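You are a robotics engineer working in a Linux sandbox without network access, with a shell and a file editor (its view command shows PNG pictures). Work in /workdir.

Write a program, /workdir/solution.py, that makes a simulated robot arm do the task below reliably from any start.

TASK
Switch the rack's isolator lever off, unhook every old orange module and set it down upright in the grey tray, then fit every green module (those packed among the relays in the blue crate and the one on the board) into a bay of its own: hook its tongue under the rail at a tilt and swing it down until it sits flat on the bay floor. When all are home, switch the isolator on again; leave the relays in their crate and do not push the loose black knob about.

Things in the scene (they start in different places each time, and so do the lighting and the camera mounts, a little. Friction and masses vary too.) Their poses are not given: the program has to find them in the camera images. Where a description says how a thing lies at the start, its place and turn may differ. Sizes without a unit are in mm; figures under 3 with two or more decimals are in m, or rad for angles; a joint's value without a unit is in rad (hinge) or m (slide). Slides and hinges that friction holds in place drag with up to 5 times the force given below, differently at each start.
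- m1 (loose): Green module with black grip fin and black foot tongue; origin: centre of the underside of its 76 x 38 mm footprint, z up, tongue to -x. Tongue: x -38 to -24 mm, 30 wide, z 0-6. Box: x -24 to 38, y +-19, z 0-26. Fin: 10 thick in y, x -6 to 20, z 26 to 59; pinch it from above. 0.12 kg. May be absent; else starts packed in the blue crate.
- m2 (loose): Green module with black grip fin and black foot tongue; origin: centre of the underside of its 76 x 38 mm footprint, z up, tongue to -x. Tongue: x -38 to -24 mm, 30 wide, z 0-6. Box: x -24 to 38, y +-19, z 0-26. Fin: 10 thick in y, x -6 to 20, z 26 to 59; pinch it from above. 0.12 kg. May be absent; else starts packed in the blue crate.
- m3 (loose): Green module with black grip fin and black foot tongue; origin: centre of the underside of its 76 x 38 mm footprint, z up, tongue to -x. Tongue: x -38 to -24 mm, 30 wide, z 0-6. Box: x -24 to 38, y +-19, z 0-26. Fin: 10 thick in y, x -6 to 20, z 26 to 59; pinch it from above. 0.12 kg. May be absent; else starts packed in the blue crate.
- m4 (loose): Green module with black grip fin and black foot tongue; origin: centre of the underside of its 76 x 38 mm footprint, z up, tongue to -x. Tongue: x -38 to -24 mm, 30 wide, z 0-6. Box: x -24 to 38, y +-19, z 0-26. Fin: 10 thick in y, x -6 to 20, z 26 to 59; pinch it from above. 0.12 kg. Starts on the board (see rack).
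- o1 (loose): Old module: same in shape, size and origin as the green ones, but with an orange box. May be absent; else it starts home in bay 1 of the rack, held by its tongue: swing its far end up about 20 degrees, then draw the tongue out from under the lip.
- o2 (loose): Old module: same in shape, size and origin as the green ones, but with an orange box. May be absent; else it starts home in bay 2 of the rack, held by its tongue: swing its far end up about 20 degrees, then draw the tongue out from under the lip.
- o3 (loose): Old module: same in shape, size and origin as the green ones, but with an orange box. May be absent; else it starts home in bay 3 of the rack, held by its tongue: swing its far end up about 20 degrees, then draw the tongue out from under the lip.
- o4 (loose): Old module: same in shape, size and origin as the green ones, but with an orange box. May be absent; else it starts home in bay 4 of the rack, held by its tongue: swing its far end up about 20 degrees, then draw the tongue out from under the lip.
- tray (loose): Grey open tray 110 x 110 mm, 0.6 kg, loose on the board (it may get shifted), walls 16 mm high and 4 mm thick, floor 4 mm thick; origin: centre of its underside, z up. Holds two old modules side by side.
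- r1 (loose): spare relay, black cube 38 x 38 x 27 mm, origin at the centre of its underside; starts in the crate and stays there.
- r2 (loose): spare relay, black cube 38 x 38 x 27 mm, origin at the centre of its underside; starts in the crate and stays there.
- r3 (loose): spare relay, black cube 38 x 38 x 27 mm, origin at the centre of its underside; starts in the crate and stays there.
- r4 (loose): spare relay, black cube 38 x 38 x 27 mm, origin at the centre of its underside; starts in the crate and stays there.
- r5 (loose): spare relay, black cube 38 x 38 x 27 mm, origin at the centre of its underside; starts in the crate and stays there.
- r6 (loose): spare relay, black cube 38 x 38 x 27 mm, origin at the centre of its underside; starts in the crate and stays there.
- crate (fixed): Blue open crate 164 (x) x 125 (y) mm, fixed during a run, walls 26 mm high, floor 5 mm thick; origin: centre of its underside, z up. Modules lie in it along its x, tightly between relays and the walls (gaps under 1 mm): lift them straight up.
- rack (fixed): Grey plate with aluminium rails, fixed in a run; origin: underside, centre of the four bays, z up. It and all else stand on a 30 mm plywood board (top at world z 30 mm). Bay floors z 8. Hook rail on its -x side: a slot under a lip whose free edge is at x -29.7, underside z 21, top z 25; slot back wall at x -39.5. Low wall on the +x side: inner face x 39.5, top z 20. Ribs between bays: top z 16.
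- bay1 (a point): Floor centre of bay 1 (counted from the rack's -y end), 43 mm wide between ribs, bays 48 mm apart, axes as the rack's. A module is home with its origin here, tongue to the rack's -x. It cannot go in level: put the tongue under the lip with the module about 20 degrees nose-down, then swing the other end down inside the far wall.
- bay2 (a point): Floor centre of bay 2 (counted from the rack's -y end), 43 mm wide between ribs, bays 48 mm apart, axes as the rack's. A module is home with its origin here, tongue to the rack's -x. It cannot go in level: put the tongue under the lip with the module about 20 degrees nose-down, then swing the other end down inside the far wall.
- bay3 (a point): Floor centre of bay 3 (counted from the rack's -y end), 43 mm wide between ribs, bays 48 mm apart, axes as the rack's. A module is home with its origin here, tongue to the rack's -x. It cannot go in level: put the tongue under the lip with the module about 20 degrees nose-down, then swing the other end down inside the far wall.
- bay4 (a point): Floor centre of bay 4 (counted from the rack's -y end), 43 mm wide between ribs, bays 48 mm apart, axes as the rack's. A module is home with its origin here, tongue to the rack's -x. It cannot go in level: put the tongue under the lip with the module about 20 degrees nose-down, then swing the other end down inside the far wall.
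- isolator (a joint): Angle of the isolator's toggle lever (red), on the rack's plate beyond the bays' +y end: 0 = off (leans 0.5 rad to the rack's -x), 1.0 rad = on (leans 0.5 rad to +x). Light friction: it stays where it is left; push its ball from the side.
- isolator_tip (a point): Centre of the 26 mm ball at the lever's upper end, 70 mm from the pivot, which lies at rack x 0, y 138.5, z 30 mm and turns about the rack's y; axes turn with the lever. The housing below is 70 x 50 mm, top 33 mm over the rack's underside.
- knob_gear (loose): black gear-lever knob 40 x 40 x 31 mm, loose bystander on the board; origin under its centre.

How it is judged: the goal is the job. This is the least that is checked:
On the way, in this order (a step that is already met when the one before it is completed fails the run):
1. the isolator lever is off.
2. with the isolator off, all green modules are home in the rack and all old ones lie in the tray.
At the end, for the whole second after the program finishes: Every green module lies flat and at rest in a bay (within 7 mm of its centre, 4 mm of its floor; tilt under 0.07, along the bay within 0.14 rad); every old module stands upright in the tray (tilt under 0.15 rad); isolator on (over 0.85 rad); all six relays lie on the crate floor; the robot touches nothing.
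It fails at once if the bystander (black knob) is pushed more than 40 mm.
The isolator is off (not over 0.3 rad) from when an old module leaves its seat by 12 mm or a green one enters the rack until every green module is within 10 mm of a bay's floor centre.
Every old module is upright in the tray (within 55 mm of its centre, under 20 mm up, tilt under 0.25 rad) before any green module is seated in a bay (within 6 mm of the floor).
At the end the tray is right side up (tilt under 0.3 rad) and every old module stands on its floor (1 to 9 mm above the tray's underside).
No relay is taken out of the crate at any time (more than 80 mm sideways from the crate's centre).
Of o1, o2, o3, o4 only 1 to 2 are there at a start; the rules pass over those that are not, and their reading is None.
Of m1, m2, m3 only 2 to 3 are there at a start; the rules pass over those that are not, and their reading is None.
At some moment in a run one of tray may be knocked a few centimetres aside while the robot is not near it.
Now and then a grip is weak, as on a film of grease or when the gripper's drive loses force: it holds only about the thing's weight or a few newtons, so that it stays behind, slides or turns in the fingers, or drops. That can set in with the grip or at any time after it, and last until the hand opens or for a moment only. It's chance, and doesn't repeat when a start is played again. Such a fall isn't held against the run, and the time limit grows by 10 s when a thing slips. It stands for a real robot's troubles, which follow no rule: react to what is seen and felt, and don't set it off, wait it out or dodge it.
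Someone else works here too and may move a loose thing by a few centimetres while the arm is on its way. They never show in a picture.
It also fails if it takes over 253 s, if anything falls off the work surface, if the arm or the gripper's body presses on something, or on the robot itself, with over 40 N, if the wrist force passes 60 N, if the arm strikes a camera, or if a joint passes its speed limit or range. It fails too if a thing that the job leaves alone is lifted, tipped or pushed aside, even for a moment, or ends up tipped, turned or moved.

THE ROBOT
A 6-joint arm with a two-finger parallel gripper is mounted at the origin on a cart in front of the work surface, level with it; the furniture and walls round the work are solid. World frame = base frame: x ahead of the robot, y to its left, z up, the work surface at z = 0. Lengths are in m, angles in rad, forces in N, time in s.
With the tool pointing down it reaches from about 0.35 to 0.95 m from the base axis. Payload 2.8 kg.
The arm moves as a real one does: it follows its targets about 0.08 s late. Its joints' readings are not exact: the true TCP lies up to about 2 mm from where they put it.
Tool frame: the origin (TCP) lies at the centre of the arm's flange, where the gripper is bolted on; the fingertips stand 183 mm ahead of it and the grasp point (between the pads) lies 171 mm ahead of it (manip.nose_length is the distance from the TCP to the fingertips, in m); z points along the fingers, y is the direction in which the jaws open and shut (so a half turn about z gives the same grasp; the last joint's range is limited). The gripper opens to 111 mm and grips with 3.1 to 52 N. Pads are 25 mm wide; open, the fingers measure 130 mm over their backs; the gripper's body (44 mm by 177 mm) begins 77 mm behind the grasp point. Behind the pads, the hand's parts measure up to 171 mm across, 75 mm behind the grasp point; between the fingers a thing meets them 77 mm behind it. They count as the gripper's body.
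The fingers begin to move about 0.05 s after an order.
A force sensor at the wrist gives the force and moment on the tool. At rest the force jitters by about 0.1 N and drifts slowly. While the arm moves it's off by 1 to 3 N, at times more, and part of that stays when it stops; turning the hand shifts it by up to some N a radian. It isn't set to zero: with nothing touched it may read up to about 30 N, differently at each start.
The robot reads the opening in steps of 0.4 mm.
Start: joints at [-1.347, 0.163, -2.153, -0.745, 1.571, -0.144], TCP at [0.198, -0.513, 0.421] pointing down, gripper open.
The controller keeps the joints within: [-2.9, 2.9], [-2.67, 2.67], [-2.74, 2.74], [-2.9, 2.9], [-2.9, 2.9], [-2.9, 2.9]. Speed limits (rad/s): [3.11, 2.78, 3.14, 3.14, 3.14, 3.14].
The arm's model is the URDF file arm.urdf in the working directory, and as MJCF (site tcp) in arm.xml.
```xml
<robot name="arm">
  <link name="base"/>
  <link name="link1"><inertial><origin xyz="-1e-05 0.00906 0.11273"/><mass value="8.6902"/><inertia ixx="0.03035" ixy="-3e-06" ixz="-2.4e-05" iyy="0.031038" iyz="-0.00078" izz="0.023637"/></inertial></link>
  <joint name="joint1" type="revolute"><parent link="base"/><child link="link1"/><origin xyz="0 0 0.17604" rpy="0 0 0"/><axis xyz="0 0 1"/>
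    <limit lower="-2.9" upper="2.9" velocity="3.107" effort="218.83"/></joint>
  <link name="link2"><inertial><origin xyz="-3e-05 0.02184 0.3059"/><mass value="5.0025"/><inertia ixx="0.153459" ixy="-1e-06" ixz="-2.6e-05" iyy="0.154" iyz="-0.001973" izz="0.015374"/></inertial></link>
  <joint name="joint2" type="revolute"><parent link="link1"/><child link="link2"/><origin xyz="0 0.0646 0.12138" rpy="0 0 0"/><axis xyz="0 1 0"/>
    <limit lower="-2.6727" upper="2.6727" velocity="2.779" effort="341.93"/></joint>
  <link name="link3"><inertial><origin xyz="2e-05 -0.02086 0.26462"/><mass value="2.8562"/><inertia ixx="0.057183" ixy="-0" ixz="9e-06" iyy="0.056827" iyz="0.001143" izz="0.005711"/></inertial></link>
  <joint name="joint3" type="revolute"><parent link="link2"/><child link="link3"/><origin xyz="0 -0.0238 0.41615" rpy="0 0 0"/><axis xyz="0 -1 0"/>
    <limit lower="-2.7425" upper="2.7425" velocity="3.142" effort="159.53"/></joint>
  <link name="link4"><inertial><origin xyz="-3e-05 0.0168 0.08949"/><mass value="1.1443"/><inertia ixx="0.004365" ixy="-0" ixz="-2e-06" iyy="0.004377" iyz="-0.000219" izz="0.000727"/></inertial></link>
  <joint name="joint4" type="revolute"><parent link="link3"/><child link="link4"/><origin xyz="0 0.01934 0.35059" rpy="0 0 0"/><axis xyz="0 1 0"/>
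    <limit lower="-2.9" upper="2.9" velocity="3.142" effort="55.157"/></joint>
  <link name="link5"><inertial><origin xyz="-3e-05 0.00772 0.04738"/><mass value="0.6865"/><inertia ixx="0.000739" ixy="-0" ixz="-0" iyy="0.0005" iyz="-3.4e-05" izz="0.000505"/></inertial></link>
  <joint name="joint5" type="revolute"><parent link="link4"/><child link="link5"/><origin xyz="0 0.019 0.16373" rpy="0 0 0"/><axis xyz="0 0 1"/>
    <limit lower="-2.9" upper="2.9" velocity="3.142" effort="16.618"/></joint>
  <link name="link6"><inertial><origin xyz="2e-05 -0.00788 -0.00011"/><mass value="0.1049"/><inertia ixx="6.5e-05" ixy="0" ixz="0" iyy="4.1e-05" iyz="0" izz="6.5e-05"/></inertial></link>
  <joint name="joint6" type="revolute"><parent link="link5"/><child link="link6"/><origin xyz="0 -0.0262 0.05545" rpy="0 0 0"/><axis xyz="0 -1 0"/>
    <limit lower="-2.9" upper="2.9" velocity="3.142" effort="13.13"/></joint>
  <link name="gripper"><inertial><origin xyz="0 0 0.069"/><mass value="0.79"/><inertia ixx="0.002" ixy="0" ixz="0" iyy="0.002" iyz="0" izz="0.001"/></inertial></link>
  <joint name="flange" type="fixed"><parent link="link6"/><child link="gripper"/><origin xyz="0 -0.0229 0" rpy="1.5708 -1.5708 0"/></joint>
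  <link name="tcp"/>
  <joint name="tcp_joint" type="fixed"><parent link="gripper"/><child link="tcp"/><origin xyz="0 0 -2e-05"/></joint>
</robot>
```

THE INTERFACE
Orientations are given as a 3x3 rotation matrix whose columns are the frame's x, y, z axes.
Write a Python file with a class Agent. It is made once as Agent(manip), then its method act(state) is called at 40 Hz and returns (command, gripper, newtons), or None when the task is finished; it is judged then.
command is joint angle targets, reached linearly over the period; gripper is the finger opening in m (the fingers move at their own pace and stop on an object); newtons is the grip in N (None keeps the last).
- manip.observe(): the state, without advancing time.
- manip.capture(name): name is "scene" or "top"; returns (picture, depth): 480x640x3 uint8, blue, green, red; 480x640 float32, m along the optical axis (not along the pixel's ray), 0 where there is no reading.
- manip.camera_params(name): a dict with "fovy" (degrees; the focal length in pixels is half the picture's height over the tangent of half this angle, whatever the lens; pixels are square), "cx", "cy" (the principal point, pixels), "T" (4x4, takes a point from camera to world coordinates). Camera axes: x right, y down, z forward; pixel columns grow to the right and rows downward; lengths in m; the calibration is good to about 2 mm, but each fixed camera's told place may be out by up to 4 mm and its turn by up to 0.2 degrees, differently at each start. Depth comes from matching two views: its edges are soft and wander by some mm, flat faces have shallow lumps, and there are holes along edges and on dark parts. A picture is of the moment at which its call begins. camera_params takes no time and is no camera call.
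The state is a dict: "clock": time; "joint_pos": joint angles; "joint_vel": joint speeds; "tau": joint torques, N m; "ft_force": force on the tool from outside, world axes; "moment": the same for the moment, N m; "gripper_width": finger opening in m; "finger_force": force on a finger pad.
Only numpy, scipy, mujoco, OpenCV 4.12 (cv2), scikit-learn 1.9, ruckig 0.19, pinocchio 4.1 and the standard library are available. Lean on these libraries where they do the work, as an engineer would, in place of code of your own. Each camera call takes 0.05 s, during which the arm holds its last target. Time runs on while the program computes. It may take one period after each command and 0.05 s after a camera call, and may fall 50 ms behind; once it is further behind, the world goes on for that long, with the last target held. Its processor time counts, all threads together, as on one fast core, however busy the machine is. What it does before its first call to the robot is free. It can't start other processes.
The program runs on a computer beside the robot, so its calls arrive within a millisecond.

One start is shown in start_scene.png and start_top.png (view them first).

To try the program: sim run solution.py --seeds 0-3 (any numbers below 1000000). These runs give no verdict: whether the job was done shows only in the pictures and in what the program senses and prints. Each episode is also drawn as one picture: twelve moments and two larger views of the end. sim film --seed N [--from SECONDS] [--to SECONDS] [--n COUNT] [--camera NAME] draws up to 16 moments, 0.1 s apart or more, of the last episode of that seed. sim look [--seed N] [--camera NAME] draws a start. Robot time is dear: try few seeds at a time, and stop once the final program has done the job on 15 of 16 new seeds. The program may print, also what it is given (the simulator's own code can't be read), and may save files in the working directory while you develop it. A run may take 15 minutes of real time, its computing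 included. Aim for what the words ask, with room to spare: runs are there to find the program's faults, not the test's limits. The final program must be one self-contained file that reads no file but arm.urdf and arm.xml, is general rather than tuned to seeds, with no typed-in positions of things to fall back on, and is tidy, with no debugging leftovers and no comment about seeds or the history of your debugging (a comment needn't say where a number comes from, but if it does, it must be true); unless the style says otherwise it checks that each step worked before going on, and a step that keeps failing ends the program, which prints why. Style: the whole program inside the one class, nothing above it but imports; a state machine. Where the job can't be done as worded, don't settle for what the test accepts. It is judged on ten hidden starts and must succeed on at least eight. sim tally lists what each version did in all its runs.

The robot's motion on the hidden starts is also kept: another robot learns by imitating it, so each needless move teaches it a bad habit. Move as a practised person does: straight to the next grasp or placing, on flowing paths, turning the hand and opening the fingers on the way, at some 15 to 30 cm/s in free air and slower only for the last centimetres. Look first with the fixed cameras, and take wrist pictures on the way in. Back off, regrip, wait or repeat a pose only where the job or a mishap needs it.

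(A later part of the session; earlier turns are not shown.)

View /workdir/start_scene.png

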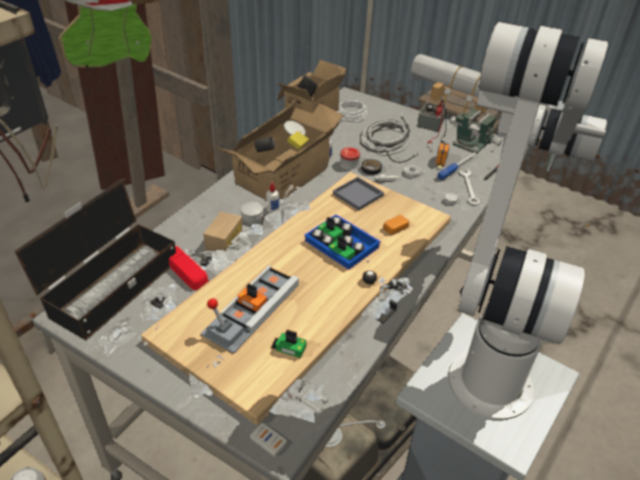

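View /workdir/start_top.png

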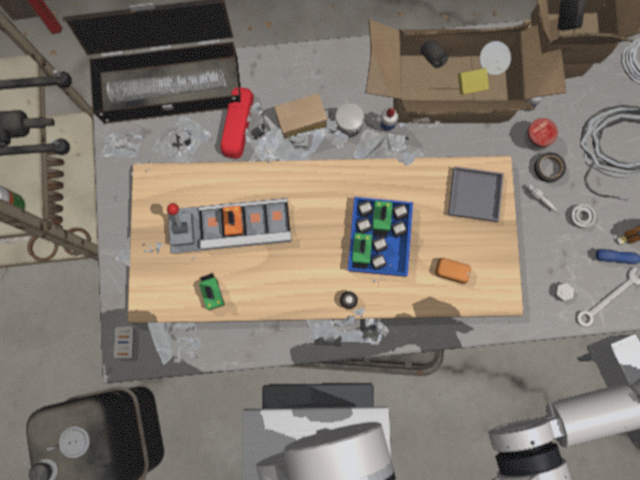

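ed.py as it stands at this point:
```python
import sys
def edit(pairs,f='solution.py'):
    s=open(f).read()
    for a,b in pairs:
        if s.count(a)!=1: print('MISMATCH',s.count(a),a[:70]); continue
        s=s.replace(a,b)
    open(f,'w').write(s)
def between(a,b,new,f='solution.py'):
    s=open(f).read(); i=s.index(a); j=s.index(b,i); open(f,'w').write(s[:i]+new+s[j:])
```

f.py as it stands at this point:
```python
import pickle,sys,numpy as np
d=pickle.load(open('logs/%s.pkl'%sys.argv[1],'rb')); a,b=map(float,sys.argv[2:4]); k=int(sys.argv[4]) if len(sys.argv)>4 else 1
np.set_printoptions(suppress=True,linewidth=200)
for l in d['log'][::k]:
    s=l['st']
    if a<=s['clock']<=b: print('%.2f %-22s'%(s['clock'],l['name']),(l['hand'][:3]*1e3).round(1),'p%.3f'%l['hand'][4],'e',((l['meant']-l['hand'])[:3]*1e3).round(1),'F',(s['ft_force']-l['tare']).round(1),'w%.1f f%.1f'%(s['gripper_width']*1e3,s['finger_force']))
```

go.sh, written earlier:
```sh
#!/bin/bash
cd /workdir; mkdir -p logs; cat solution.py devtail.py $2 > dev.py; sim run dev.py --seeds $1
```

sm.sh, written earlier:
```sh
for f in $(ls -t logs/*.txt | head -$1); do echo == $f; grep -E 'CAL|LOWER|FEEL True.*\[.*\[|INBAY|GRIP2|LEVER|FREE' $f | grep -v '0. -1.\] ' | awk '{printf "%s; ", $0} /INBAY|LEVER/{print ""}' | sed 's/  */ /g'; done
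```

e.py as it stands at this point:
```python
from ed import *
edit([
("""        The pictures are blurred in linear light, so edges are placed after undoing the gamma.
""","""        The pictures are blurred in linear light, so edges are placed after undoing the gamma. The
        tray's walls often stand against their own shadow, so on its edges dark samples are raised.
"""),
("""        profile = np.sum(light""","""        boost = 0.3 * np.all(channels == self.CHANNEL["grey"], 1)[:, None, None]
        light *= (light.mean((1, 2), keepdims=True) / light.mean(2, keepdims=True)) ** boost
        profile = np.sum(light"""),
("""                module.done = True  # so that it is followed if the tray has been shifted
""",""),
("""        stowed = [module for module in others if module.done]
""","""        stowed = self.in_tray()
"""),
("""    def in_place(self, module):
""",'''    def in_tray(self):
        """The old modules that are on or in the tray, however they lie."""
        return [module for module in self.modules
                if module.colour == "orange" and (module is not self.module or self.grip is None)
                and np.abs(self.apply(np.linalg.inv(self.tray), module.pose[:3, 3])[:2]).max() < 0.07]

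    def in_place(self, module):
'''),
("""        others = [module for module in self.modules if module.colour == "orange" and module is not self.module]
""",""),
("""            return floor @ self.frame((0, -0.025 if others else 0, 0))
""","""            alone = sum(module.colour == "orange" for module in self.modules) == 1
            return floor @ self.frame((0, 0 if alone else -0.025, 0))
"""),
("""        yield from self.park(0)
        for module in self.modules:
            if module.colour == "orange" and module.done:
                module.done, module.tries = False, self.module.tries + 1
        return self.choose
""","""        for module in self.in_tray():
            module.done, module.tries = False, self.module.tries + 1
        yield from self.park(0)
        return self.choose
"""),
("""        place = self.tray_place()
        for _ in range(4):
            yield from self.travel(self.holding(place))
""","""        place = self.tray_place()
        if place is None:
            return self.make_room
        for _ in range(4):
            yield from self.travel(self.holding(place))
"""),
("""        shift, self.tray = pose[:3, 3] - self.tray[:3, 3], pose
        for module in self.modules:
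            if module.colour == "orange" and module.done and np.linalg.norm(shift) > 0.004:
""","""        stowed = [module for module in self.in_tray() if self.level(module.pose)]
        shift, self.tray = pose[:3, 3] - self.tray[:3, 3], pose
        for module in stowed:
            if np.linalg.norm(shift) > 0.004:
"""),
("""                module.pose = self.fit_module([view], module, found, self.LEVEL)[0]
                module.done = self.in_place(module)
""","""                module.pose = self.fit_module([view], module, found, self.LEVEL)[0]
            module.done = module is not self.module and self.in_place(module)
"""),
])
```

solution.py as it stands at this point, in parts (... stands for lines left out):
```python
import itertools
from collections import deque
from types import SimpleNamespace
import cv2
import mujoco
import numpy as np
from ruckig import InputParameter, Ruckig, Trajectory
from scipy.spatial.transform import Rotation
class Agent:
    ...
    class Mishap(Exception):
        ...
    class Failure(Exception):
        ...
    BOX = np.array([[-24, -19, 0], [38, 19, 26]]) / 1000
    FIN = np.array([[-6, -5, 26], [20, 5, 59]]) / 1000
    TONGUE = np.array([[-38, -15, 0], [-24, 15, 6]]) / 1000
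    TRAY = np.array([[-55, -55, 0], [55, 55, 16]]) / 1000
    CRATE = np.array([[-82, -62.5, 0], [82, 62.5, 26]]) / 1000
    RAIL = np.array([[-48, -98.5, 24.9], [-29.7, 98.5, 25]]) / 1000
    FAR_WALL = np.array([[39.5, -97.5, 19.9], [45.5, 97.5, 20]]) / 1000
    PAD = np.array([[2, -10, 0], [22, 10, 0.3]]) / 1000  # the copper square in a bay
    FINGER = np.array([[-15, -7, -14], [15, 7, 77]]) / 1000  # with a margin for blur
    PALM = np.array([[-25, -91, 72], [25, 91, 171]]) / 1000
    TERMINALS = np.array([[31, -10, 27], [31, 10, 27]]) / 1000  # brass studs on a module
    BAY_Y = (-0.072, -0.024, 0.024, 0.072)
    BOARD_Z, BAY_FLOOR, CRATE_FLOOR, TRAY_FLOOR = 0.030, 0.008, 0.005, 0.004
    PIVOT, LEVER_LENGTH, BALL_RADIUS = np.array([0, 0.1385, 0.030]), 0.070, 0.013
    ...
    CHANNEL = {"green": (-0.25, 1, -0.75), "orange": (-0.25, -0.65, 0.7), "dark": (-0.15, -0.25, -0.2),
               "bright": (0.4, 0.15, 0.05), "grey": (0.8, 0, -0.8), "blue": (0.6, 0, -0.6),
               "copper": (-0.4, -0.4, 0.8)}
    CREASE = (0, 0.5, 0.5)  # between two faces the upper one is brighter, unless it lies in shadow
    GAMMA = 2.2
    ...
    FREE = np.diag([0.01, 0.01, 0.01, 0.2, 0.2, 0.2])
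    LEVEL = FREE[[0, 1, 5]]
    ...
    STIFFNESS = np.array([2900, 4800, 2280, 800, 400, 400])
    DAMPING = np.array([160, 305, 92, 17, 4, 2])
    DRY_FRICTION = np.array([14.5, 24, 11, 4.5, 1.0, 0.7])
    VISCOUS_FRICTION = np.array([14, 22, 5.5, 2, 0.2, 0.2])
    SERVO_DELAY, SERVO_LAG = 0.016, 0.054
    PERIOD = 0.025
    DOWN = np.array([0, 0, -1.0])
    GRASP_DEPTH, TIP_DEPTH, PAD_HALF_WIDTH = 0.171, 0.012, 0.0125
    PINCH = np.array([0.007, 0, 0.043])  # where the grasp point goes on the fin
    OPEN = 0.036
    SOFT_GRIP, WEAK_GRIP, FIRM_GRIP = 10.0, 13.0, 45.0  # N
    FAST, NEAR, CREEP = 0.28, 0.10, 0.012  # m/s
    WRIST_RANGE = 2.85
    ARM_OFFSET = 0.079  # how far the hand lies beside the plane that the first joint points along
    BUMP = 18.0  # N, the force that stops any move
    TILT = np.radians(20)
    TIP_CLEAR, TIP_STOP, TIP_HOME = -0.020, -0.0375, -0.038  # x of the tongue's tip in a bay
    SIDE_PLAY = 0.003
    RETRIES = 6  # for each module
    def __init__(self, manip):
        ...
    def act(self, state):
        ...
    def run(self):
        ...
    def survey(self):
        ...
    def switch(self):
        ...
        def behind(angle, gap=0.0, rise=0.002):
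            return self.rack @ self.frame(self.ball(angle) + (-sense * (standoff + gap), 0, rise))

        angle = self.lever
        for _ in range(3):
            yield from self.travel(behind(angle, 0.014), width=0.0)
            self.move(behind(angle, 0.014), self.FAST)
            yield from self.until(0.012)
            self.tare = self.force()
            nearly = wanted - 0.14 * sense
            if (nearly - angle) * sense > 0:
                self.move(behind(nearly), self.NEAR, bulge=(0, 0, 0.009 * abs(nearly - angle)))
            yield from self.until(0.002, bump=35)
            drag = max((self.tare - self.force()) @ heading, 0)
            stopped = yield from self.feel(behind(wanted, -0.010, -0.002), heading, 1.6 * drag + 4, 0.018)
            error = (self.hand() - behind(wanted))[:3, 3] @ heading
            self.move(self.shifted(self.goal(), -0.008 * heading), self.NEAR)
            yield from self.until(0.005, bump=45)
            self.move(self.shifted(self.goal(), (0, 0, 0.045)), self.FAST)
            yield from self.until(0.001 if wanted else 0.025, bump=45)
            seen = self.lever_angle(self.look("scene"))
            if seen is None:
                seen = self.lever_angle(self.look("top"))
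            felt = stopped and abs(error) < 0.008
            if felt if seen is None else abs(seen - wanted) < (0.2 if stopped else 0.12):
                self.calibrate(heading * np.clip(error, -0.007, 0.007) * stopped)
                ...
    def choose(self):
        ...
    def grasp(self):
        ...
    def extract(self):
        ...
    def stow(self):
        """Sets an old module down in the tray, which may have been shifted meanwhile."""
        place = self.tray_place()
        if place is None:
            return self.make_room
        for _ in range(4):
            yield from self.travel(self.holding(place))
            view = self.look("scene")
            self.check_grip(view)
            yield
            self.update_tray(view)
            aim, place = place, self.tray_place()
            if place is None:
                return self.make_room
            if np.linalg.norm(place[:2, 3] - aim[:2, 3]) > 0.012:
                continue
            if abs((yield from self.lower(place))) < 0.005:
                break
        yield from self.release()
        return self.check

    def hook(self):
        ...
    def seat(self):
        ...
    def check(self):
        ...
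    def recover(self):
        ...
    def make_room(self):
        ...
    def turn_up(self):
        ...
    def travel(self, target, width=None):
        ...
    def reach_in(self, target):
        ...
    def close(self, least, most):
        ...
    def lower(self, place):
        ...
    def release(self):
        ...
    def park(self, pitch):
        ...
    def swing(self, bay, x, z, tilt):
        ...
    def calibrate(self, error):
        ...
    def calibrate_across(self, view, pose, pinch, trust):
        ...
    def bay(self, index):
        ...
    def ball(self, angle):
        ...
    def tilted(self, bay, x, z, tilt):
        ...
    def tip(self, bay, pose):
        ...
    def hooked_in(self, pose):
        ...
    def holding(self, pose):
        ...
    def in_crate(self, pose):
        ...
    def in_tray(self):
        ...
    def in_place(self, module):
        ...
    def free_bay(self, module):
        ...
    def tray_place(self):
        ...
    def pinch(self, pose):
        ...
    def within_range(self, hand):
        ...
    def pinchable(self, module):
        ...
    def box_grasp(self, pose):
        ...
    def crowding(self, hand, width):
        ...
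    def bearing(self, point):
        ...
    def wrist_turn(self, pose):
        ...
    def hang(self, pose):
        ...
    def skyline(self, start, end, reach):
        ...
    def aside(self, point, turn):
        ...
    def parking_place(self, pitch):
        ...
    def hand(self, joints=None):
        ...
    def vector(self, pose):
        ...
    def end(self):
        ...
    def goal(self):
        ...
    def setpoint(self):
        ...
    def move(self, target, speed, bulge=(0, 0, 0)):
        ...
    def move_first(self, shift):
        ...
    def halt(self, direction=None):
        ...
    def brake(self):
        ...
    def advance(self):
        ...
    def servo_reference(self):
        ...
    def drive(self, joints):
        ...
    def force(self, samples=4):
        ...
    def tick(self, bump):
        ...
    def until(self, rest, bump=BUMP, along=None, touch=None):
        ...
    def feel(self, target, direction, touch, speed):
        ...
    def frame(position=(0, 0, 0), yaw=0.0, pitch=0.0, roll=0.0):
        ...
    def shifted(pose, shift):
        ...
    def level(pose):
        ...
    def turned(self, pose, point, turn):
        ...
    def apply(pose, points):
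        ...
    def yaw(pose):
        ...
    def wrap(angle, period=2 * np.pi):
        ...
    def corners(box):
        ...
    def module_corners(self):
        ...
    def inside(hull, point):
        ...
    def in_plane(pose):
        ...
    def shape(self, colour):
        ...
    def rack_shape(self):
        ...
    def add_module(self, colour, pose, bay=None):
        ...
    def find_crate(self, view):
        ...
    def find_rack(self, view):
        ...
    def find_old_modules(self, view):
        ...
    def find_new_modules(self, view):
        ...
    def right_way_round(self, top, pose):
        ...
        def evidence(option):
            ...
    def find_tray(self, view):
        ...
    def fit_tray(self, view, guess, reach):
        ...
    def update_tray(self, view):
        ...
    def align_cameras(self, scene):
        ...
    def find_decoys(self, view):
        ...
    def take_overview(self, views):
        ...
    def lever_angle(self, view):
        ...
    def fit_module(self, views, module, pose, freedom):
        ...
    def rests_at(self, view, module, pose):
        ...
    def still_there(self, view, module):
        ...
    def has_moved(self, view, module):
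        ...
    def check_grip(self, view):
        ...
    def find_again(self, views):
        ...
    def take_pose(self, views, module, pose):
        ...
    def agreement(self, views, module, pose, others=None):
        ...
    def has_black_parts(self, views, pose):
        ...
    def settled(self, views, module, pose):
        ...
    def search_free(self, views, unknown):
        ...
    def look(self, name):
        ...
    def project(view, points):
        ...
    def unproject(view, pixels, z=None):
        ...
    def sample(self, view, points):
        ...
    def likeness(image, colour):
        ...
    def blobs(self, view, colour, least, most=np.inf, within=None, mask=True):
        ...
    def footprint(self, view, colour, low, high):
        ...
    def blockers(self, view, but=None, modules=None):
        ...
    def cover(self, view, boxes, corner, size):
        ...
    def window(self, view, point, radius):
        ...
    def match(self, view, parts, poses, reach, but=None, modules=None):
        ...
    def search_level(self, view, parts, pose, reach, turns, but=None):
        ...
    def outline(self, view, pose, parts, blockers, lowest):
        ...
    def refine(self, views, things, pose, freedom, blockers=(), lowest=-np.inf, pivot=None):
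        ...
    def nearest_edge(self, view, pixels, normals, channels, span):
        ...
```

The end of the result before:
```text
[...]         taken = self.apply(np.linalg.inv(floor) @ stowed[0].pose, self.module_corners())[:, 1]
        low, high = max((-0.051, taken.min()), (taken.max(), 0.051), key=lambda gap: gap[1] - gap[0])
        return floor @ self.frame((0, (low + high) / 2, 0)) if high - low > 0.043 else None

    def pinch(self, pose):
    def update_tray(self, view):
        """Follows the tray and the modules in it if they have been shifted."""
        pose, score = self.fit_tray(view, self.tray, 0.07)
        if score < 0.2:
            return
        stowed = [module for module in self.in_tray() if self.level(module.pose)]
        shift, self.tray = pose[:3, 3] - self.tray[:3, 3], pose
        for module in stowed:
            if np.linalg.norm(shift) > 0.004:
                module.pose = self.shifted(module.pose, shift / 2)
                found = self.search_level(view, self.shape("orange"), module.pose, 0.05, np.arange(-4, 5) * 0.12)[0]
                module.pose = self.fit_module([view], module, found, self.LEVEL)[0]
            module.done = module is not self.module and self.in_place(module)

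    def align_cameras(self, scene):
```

```bash
cd /workdir && cat > e.py <<'E'
from ed import *
edit([
("""            module.done = module is not self.module and self.in_place(module)
""","""            if module is not self.module:
                module.done = self.in_place(module)
"""),
("""        for _ in range(4):
            yield from self.travel(self.holding(place))""","""        for attempt in range(4):
            yield from self.travel(self.holding(place))"""),
("            if np.linalg.norm(place[:2, 3] - aim[:2, 3]) > 0.012:","            if attempt < 3 and np.linalg.norm(place[:2, 3] - aim[:2, 3]) > 0.012:"),
])
E
python e.py; ./go.sh 311,306,309; bash sm.sh 3
```

```text
seed 311: ran (52.28 s, 0.23 s of it while the program computed)
  peaks (forces smoothed over 0.04 s; joint_speed as a share of its limit): {'wrist_N': 19.2, 'joint_speed': 0.6}; upsets: ['tray knocked at 42.7 s']
  printed:
    key 261136 done [np.True_, np.True_, True, True, True] tries [0, 0, 0, 0, 0] lever 1 bias [-5.6 -1.1  0. ]
seed 306: ran (46.28 s, 0.23 s of it while the program computed)
  peaks (forces smoothed over 0.04 s; joint_speed as a share of its limit): {'wrist_N': 22.93, 'joint_speed': 0.62}; upsets: ['m4 was moved 31 mm at 2.2 s']
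  printed:
    key 262760 done [np.True_, True, True, True] tries [0, 0, 0, 0] lever 1 bias [-0.5 -0.6  0. ]
seed 309: ran (63.52 s, 0.24 s of it while the program computed)
  peaks (forces smoothed over 0.04 s; joint_speed as a share of its limit): {'wrist_N': 19.78, 'joint_speed': 0.73}; upsets: ['tray knocked at 16.4 s']
  printed:
    47.9 s, hook: the tongue did not meet the bay's floor where it should.
    key 274605 done [np.True_, True, True, True, True] tries [0, 0, 1, 0, 0] lever 1 bias [-7.1  2.2  0. ]
seed 306 drawn, picture: /workdir/pics/film_71_306.png
seed 309 drawn, picture: /workdir/pics/film_71_309.png
seed 311 drawn, picture: /workdir/pics/film_71_311.png
3 run
== logs/274605.txt
6.65 LEVER 0.01; 
6.65 CAL [-0.542 -0.535 0. ] [-6.788 -0.829 0. ]; 9.38 CAL [-6.788 -0.829 0. ] [-6.856 0.628 0. ]; 13.38 GRIP2 [ -7.455 0. -42.905] -0.0; 14.90 LOWER 0.088; 19.48 GRIP2 [ -7.657 0. -42.999] -0.0; 21.05 LOWER -0.629; 22.02 FEEL True [-0.999 -0.047 -0. ] [-38.581 0.094 0.943]; 23.80 INBAY True [-0.504 -0.717] 0.897; 
23.80 CAL [-6.856 0.628 0. ] [-6.886 1.253 0. ]; 28.98 GRIP2 [ -7.699 -0. -43.8 ] -0.0; 30.60 LOWER -1.344; 31.55 FEEL True [-0.999 -0.047 -0. ] [-38.064 -0.228 1.04 ]; 33.33 INBAY True [-0.632 0.009] 0.828; 
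33.33 CAL [-6.886 1.253 0. ] [-6.896 1.457 0. ]; 38.23 GRIP2 [ -8.864 0. -43.044] 0.0; 39.80 LOWER -0.759; 40.65 FEEL True [-0.999 -0.047 -0. ] [-37.017 0.215 0.984]; 42.30 INBAY True [-0.792 -0.278] 0.897; 
42.30 CAL [-6.896 1.457 0. ] [-6.902 1.596 0. ]; 45.83 GRIP2 [ -8.172 -0. -43.043] 0.0; 47.90 LOWER -6.605; 54.83 CAL [-6.902 1.596 0. ] [-6.885 1.233 0. ]; 56.42 FEEL True [-0.999 -0.047 -0. ] [-37.903 0.089 0.99 ]; 58.20 INBAY True [ 0.12 -1.807] 0.857; 
58.20 CAL [-6.885 1.233 0. ] [-6.929 2.161 0. ]; 62.05 LEVER 1.05; 
62.05 CAL [-6.929 2.161 0. ] [-7.063 2.155 0. ]; == logs/261136.txt
6.66 LEVER 0.02; 
6.66 CAL [-2.369 -0.139 0. ] [-5.972 -0.438 0. ]; 9.16 CAL [-5.972 -0.438 0. ] [-5.924 -1.023 0. ]; 12.91 GRIP2 [ -7.836 0. -43.075] -0.0; 14.21 LOWER 2.447; 17.53 CAL [-5.924 -1.023 0. ] [-5.904 -1.254 0. ]; 20.96 GRIP2 [ -7.799 0. -43.063] 0.0; 22.51 LOWER -0.052; 26.76 GRIP2 [ -6.223 0. -43.041] -0.0; 28.31 LOWER -0.406; 29.26 FEEL True [-0.997 -0.083 -0. ] [-37.959 0.222 1.372]; 31.03 INBAY True [-0.165 -0.272] 0.974; 
31.03 CAL [-5.904 -1.254 0. ] [-5.898 -1.333 0. ]; 34.51 GRIP2 [ -5.977 0. -42.987] -0.0; 36.06 LOWER -0.348; 36.98 FEEL True [-0.997 -0.083 -0. ] [-37.649 -0.087 1.425]; 38.76 INBAY True [-0.142 -0.019] 1.0; 
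38.76 CAL [-5.898 -1.333 0. ] [-5.885 -1.485 0. ]; 42.56 GRIP2 [ -5.992 0. -42.853] -0.0; 44.11 LOWER -0.363; 45.03 FEEL True [-0.997 -0.083 -0. ] [-37.689 -0.275 1.131]; 46.81 INBAY True [ 0.111 -0.4 ] 0.969; 
46.81 CAL [-5.885 -1.485 0. ] [-5.913 -1.157 0. ]; 50.83 LEVER 0.97; 
50.83 CAL [-5.913 -1.157 0. ] [-5.555 -1.128 0. ]; == logs/262760.txt
6.58 LEVER 0.01; 
6.58 CAL [ 0.496 -0.777 0. ] [-0.746 -0.956 0. ]; 8.76 CAL [-0.746 -0.956 0. ] [-0.714 -1.182 0. ]; 13.16 GRIP2 [ -7.272 -0. -43.124] -0.0; 14.71 LOWER 0.007; 19.51 GRIP2 [ -6.826 0. -43.055] -0.0; 21.06 LOWER -0.427; 21.98 FEEL True [-0.99 -0.142 -0. ] [-37.724 0.04 1.102]; 23.76 INBAY True [-0.094 -1.31 ] 0.946; 
23.76 CAL [-0.714 -1.182 0. ] [-0.786 -0.683 0. ]; 27.88 GRIP2 [ -6.741 0. -43.038] -0.0; 29.43 LOWER -0.432; 30.33 FEEL True [-0.99 -0.142 -0. ] [-37.486 -0.049 1.072]; 32.11 INBAY True [ 0.075 -0.077] 0.933; 
32.11 CAL [-0.786 -0.683 0. ] [-0.765 -0.824 0. ]; 36.51 GRIP2 [ -7.785 -0. -42.935] 0.0; 38.08 LOWER -0.645; 39.01 FEEL True [-0.99 -0.142 -0. ] [-37.764 -0.252 0.927]; 40.78 INBAY True [ 0.479 -0.371] 0.964; 
40.78 CAL [-0.765 -0.824 0. ] [-0.797 -0.603 0. ]; 44.81 LEVER 1.02; 
44.81 CAL [-0.797 -0.603 0. ] [-0.508 -0.562 0. ];
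```

```bash
cd /workdir && python f.py 261136 13.7 14.5 1; python f.py 274605 15 48 24 | grep -E 'travel|lower' | grep -v f0.0; python f.py 274605 45.8 48 4
```

```text
13.71 stow/lower/lower       [ 626.2 -311.    96.7] p-0.000 e [0.3 0.  0.8] F [-1.2 -0.4 -1.9] w9.7 f45.0
13.73 stow/lower/lower       [ 626.2 -311.    95.4] p-0.000 e [0.3 0.  1. ] F [-1.1 -0.4 -1.8] w9.7 f45.0
13.76 stow/lower/lower       [ 626.2 -311.    94.1] p-0.000 e [0.3 0.  1.2] F [-1.2 -0.2 -1.5] w9.7 f45.0
13.78 stow/lower/lower       [ 626.2 -311.    93. ] p-0.000 e [0.3 0.  1.3] F [-0.9 -0.3 -1. ] w9.7 f45.0
13.81 stow/lower/lower       [ 626.2 -311.    91.9] p-0.000 e [0.3 0.1 1.3] F [-0.9 -0.3 -1.1] w9.7 f45.0
13.83 stow/lower/lower       [ 626.3 -311.1   90.8] p-0.000 e [0.3 0.1 1.2] F [-1.  -0.3 -0.6] w9.7 f45.0
13.86 stow/lower/lower       [ 626.4 -311.1   89.9] p-0.000 e [0.2 0.2 1. ] F [-0.1 -0.7 -0.4] w9.7 f45.0
13.88 stow/lower/lower       [ 626.4 -311.1   88.9] p-0.000 e [0.2 0.2 0.8] F [-0.2 -1.  -0.8] w9.7 f45.0
13.91 stow/lower/lower       [ 626.3 -311.1   87.8] p-0.000 e [0.2 0.1 0.7] F [-1.3 -1.4 -0.8] w9.7 f45.0
13.93 stow/lower/lower       [ 626.3 -311.1   86.8] p-0.000 e [0.2 0.1 0.5] F [-1.4 -1.  -1.3] w9.7 f45.0
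13.96 stow/lower/lower       [ 626.4 -311.1   85.9] p-0.001 e [0.1 0.2 0.2] F [-0.7 -0.9 -0.7] w9.7 f45.0
13.98 stow/lower/lower/feel/feel [ 626.5 -311.2   85. ] p-0.001 e [0.1 0.2 0.1] F [-0.7 -0.7 -0.7] w9.7 f45.0
14.01 stow/lower/lower/feel/feel [ 626.5 -311.2   84.2] p-0.001 e [ 0.   0.3 -0. ] F [-0.5 -0.3 -1. ] w9.7 f45.0
14.03 stow/lower/lower/feel/feel [ 626.6 -311.2   83.4] p-0.001 e [-0.   0.3 -0.1] F [-0.8 -0.8 -0.7] w9.7 f45.0
14.06 stow/lower/lower/feel/feel [ 626.6 -311.2   82.7] p-0.001 e [-0.   0.3 -0.1] F [-0.7 -0.7 -0.6] w9.7 f45.0
14.08 stow/lower/lower/feel/feel [ 626.6 -311.2   82.1] p-0.001 e [-0.   0.3  0. ] F [-0.9 -0.7 -0.6] w9.7 f45.0
14.11 stow/lower/lower/feel/feel [ 626.5 -311.2   81.5] p-0.001 e [0.  0.3 0.1] F [-1.1 -0.9 -0.7] w9.7 f45.0
14.13 stow/lower/lower/feel/feel [ 626.5 -311.2   80.9] p-0.001 e [0.1 0.2 0.3] F [-0.6 -0.8 -0.8] w9.7 f45.0
14.16 stow/lower/lower/feel/feel [ 626.4 -311.2   80.4] p-0.000 e [0.1 0.2 0.5] F [-0.6 -0.7 -1. ] w9.7 f45.0
14.18 stow/lower/lower/feel/feel [ 626.4 -311.1   79.9] p-0.000 e [0.2 0.2 0.6] F [-0.8 -0.5 -0.9] w9.7 f45.0
14.21 stow/release           [ 626.4 -311.1   79.5] p-0.000 e [0.2 0.2 0.7] F [-2.6 -0.9  3.3] w9.7 f45.0
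14.23 stow/release           [ 626.5 -311.2   79.4] p-0.001 e [0.  0.3 0.4] F [-3.1 -0.8  8. ] w9.7 f45.0
14.26 stow/release           [ 626.5 -311.2   79.5] p-0.001 e [-0.   0.3  0.2] F [-1.5 -0.2  4.6] w9.7 f45.0
14.28 stow/release           [ 626.5 -311.2   79.6] p-0.001 e [-0.   0.3  0.1] F [-0.9 -0.5  0.3] w10.8 f0.0
14.31 stow/release           [ 626.6 -311.3   79.7] p-0.001 e [-0.1  0.3 -0.1] F [-0.6 -1.   1. ] w12.6 f0.0
14.33 stow/release           [ 626.6 -311.2   79.7] p-0.001 e [-0.   0.3 -0.1] F [-0.6 -0.6  0.1] w14.8 f0.0
14.36 check                  [ 626.6 -311.2   79.7] p-0.001 e [-0.   0.3 -0.1] F [-0.6 -0.6  0.6] w17.3 f0.0
14.38 check                  [ 626.6 -311.2   79.7] p-0.001 e [-0.   0.3 -0.1] F [-0.5 -0.4  0.3] w20.2 f0.0
14.41 check                  [ 626.6 -311.3   79.7] p-0.001 e [-0.   0.3 -0.1] F [-0.3 -0.5  0.9] w23.1 f0.0
14.43 check                  [ 626.4 -311.1   79.5] p-0.000 e [0.1 0.2 0.1] F [-0.3 -0.5  0.4] w26.0 f0.0
14.46 check                  [ 626.2 -311.    79.4] p-0.000 e [0.3 0.1 0.3] F [-0.5 -0.6 -0.5] w28.5 f0.0
14.48 check                  [ 626.2 -311.    79.7] p-0.000 e [0.4 0.  0.2] F [-0.6 -0.5 -0.4] w30.0 f0.0
17.93 hook/travel            [ 516.4 -167.4   87.5] p-0.000 e [ 0.2  0.2 -0.6] F [ 0.1  0.3 -2.2] w9.7 f44.9
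18.52 hook/travel            [ 513.3 -114.8  148.5] p-0.015 e [-0.1 -0.1 -0.9] F [-0.3 -0.8 -0.8] w9.7 f44.9
19.12 hook/travel            [501.8  51.9 147.8] p-0.057 e [ 0.3 -0.1 -0.1] F [-2.6 -0.5 -2.6] w9.7 f44.9
19.77 hook/lower/lower       [492.8 167.9 143.3] p-0.112 e [-0.1  0.2  0.9] F [ 0.6 -0.  -0.3] w9.7 f44.9
20.38 hook/lower/lower       [480.2 168.2 105.2] p-0.344 e [1.  0.2 2.6] F [ 0.4  0.3 -0.8] w9.7 f44.9
20.98 hook/lower/lower/feel/feel [481.6 168.4  94.2] p-0.350 e [-0.5  0.  -0.1] F [1.1 1.8 0.4] w9.7 f44.9
27.12 hook/travel            [ 588.4 -212.5   78.8] p0.000 e [-0.3  0.2  0.3] F [ 0.5  0.1 -0.9] w9.7 f44.6
27.73 hook/travel            [ 586.6 -207.9  147.8] p0.000 e [ 0.3 -0.2  0.3] F [ 0.3 -0.7  0. ] w9.7 f44.6
28.32 hook/travel            [549.7 -74.8 156.5] p-0.036 e [ 0.2 -0.1 -0.1] F [-0.2 -0.4 -0.3] w9.7 f44.6
28.93 hook/travel            [505.   84.4 156.1] p-0.077 e [0.4 0.3 0.3] F [-0.2  1.2 -1. ] w9.7 f44.6
29.57 hook/lower/lower       [486.4 120.8 124.4] p-0.296 e [-0.1 -0.1 -1.4] F [-0.3 -0.3 -2.1] w9.7 f44.6
30.18 hook/lower/lower/feel/feel [483.7 120.5  98.6] p-0.350 e [-0.5  0.  -0.1] F [-0.9 -0.1 -0.8] w9.7 f44.6
36.88 hook/travel            [ 510.1 -242.6  113.7] p0.002 e [ 0.7 -0.2  1.3] F [-0.2 -0.5 -3.1] w9.7 f45.0
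37.48 hook/travel            [ 507.3 -156.1  155.6] p-0.023 e [ 0.2 -0.1  0.1] F [-0.9 -0.6 -0.7] w9.7 f45.0
38.08 hook/travel            [500.7  11.6 155.7] p-0.070 e [ 0.4 -0.2  0.1] F [ 0.3 -0.9 -1.1] w10.1 f16.2
38.73 hook/lower/lower       [494.   73.1 136.2] p-0.235 e [-1.2 -0.3 -3.4] F [-0.5 -0.2 -1.3] w10.1 f16.2
39.33 hook/lower/lower/feel/feel [487.6  72.6 101.1] p-0.352 e [-0.9 -0.  -1. ] F [ 0.  -0.7 -0.6] w9.7 f45.0
44.88 hook/travel            [522.8 -14.  132.6] p0.003 e [ 1.  -0.4  1.7] F [ 0.9  0.  -0.5] w9.7 f45.0
45.48 hook/travel            [508.2  98.2 156. ] p-0.042 e [ 0.1  0.5 -0.1] F [-0.1  1.1 -0.3] w9.7 f45.0
46.12 hook/lower/lower       [491.  215.6 150.7] p-0.112 e [-0.2  0.3  0.8] F [ 0.6 -0.5 -0.4] w9.7 f45.0
46.73 hook/lower/lower       [478.5 216.  105.5] p-0.344 e [0.8 0.4 2.5] F [-0.7 -1.4 -1.1] w9.7 f34.1
47.33 hook/lower/lower/feel/feel [479.9 216.1  94.4] p-0.350 e [-0.6  0.2 -0.1] F [-0.7 -0.8 -0.9] w9.7 f34.1
45.92 hook/lower/lower       [493.6 203.1 155.7] p-0.082 e [ 0.4 -0.7  0.1] F [ 0.2 -0.1 -0.6] w9.7 f45.0
46.02 hook/lower/lower       [493.2 210.5 155.3] p-0.090 e [-0.7  1.1 -0.1] F [ 0.9 -0.1  1.1] w9.7 f45.0
46.12 hook/lower/lower       [491.  215.6 150.7] p-0.112 e [-0.2  0.3  0.8] F [ 0.6 -0.5 -0.4] w9.7 f45.0
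46.23 hook/lower/lower       [488.8 217.2 143.6] p-0.166 e [-0.3 -0.5 -0.6] F [-0.1  0.7  0.1] w9.7 f45.0
46.33 hook/lower/lower       [486.4 217.2 134.5] p-0.237 e [-1.  -0.3 -2.3] F [0.8 1.2 1. ] w9.7 f45.0
46.42 hook/lower/lower       [483.6 216.9 125.6] p-0.302 e [-1.2 -0.2 -3.3] F [ 0.4 -0.9 -0.3] w9.7 f34.6
46.52 hook/lower/lower       [481.1 216.6 118.5] p-0.339 e [-0.8 -0.1 -2.3] F [-1.1  0.2 -0. ] w9.7 f34.1
46.62 hook/lower/lower       [479.5 216.3 111. ] p-0.345 e [0.  0.1 1.3] F [ 0.3 -0.9 -0.4] w9.7 f34.1
46.73 hook/lower/lower       [478.5 216.  105.5] p-0.344 e [0.8 0.4 2.5] F [-0.7 -1.4 -1.1] w9.7 f34.1
46.83 hook/lower/lower       [479.9 216.2 103.5] p-0.350 e [-0.6  0.2 -0.2] F [-0.2 -0.7 -0.9] w9.7 f34.1
46.92 hook/lower/lower/feel/feel [480.3 216.3 100.9] p-0.352 e [-1.   0.1 -1. ] F [-0.2 -0.5 -0.7] w9.7 f34.1
47.02 hook/lower/lower/feel/feel [479.9 216.2  98.1] p-0.350 e [-0.6  0.2 -0.1] F [-0.8 -1.1 -1. ] w9.7 f34.1
47.12 hook/lower/lower/feel/feel [479.7 216.1  96.4] p-0.349 e [-0.4  0.3  0.4] F [-0.8 -0.9 -0.8] w9.7 f34.1
47.23 hook/lower/lower/feel/feel [479.9 216.1  95.4] p-0.350 e [-0.5  0.3  0.1] F [-0.5 -0.6 -0.7] w9.7 f34.1
47.33 hook/lower/lower/feel/feel [479.9 216.1  94.4] p-0.350 e [-0.6  0.2 -0.1] F [-0.7 -0.8 -0.9] w9.7 f34.1
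47.42 hook/lower/lower/feel/feel [480.  216.2  93.2] p-0.351 e [-0.7  0.2 -0.1] F [ 0.  -1.   0.8] w9.7 f34.1
47.52 hook/lower/lower/feel/feel [480.  216.2  92.1] p-0.351 e [-0.7  0.2 -0.2] F [ 0.1 -1.1  0.5] w9.7 f34.1
47.62 hook/lower/lower/feel/feel [480.  216.2  90.8] p-0.351 e [-0.7  0.2 -0.1] F [ 0.1 -0.9  0.2] w9.7 f34.1
47.73 hook/lower/lower/feel/feel [480.  216.2  89.6] p-0.351 e [-0.7  0.2 -0.1] F [-0.2 -0.9  0.3] w9.7 f34.1
47.83 hook/lower/lower/feel/feel [480.  216.2  88.4] p-0.350 e [-0.7  0.2 -0.1] F [-0.2 -0.8  0.2] w9.7 f34.1
47.92 recover/release        [480.  216.2  87.5] p-0.351 e [-0.7  0.2 -0.3] F [-0.9 -1.1  4. ] w9.7 f34.1
```

```bash
cd /workdir && python - <<'E'
from ed import *
edit([("felt = stopped and abs(error) < 0.008","felt = stopped and abs(error) < 0.009"),("np.clip(error, -0.007, 0.007)","np.clip(error, -0.009, 0.009)")])
E
grep -n '#' solution.py | grep -v -- '-----'; sed -n 1,30p solution.py; md5sum solution.py; sim run solution.py --seeds 400-403
```

```text
34:    # Shapes, as (low corner, high corner) in each thing's own frame.
42:    PAD = np.array([[2, -10, 0], [22, 10, 0.3]]) / 1000  # the copper square in a bay
43:    FINGER = np.array([[-15, -7, -14], [15, 7, 77]]) / 1000  # with a margin for blur
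45:    TERMINALS = np.array([[31, -10, 27], [31, 10, 27]]) / 1000  # brass studs on a module
50:    # Weights on blue, green and red that are higher inside a part than around it.
54:    CREASE = (0, 0.5, 0.5)  # between two faces the upper one is brighter, unless it lies in shadow
57:    # Freedoms of a fit: each row is a shift and a turn, one standard deviation long.
61:    # The joints' servos and friction, fitted to logged targets, angles and torques.
71:    PINCH = np.array([0.007, 0, 0.043])  # where the grasp point goes on the fin
73:    SOFT_GRIP, WEAK_GRIP, FIRM_GRIP = 10.0, 13.0, 45.0  # N
74:    FAST, NEAR, CREEP = 0.28, 0.10, 0.012  # m/s
76:    ARM_OFFSET = 0.079  # how far the hand lies beside the plane that the first joint points along
77:    BUMP = 18.0  # N, the force that stops any move
79:    TIP_CLEAR, TIP_STOP, TIP_HOME = -0.020, -0.0375, -0.038  # x of the tongue's tip in a bay
81:    RETRIES = 6  # for each module
92:        self.sent = deque(maxlen=20)  # (time, joints sent and joints meant)
101:        self.module = None  # the one being dealt with
102:        self.grip = None  # its pose in the hand's frame, while it is held
103:        self.landed_high = False  # its tongue stopped short of the bay's floor, perhaps because of a rib
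104:        self.lever = 1  # 0 is off, 1 is on
105:        self.trouble = None  # what went wrong last
156:        standoff = self.BALL_RADIUS + self.PAD_HALF_WIDTH - 0.001  # the contact gives a little
1323:            nearest = np.where(coloured & (colour == parts[0][1]), -1, 0)  # no edge shows against the same colour
import itertools
from collections import deque
from types import SimpleNamespace

import cv2
import mujoco
import numpy as np
from ruckig import InputParameter, Ruckig, Trajectory
from scipy.spatial.transform import Rotation


class Agent:
    """Swaps the modules of the rack: a state machine whose states are generators.

    A state yields once per control period and returns the next state:

        survey -> switch -> choose -> grasp -> extract -> stow (old module)         -> check -> choose
                                                       -> hook -> seat (new module) -> check -> choose

    When no module is left, choose leads to switch once more. A failed check raises Mishap, which
    leads through recover back to choose; turn_up and make_room deal with what a fall leaves behind.

    Poses are 4x4 matrices in the frame that the two cameras share; self.bias leads from there to
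    the arm's own frame and is found by touch. The hand's frame lies at the grasp point and has
    the axes of a module held upright. Lengths are in m.
    """

    class Mishap(Exception):
        """A step did not work, but may be tried again."""

f911d1990e107a85dcc4364ab113bb4a  solution.py
seed 400: ran (52.69 s, 0.12 s of it while the program computed)
  peaks (forces smoothed over 0.04 s; joint_speed as a share of its limit): {'wrist_N': 14.29, 'joint_speed': 0.64}; upsets: ['tray knocked at 26.1 s']
seed 401: ran (1.4 s)
  peaks (forces smoothed over 0.04 s; joint_speed as a share of its limit): {'wrist_N': 0.02, 'joint_speed': 0.0}
  printed:
    Stopped: no rack with its isolator on is in view.
seed 402: ran (68.72 s, 1.62 s of it while the program computed)
  peaks (forces smoothed over 0.04 s; joint_speed as a share of its limit): {'wrist_N': 18.65, 'joint_speed': 0.61}; upsets: ['m4 was moved 20 mm at 2.0 s']
  printed:
    24.9 s, grasp: the module is not where it was.
    52.0 s, seat: the far end came down on something.
seed 403: ran (56.36 s, 0.13 s of it while the program computed)
  peaks (forces smoothed over 0.04 s; joint_speed as a share of its limit): {'wrist_N': 14.58, 'joint_speed': 0.6}; upsets: ['m4 was moved 28 mm at 2.3 s', 'tray knocked at 19.6 s']
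  printed:
    34.8 s, hook: the grip went weak on lifting.
seed 400 drawn, picture: /workdir/pics/film_75_400.png
seed 402 drawn, picture: /workdir/pics/film_75_402.png
seed 403 drawn, picture: /workdir/pics/film_75_403.png
4 run
```

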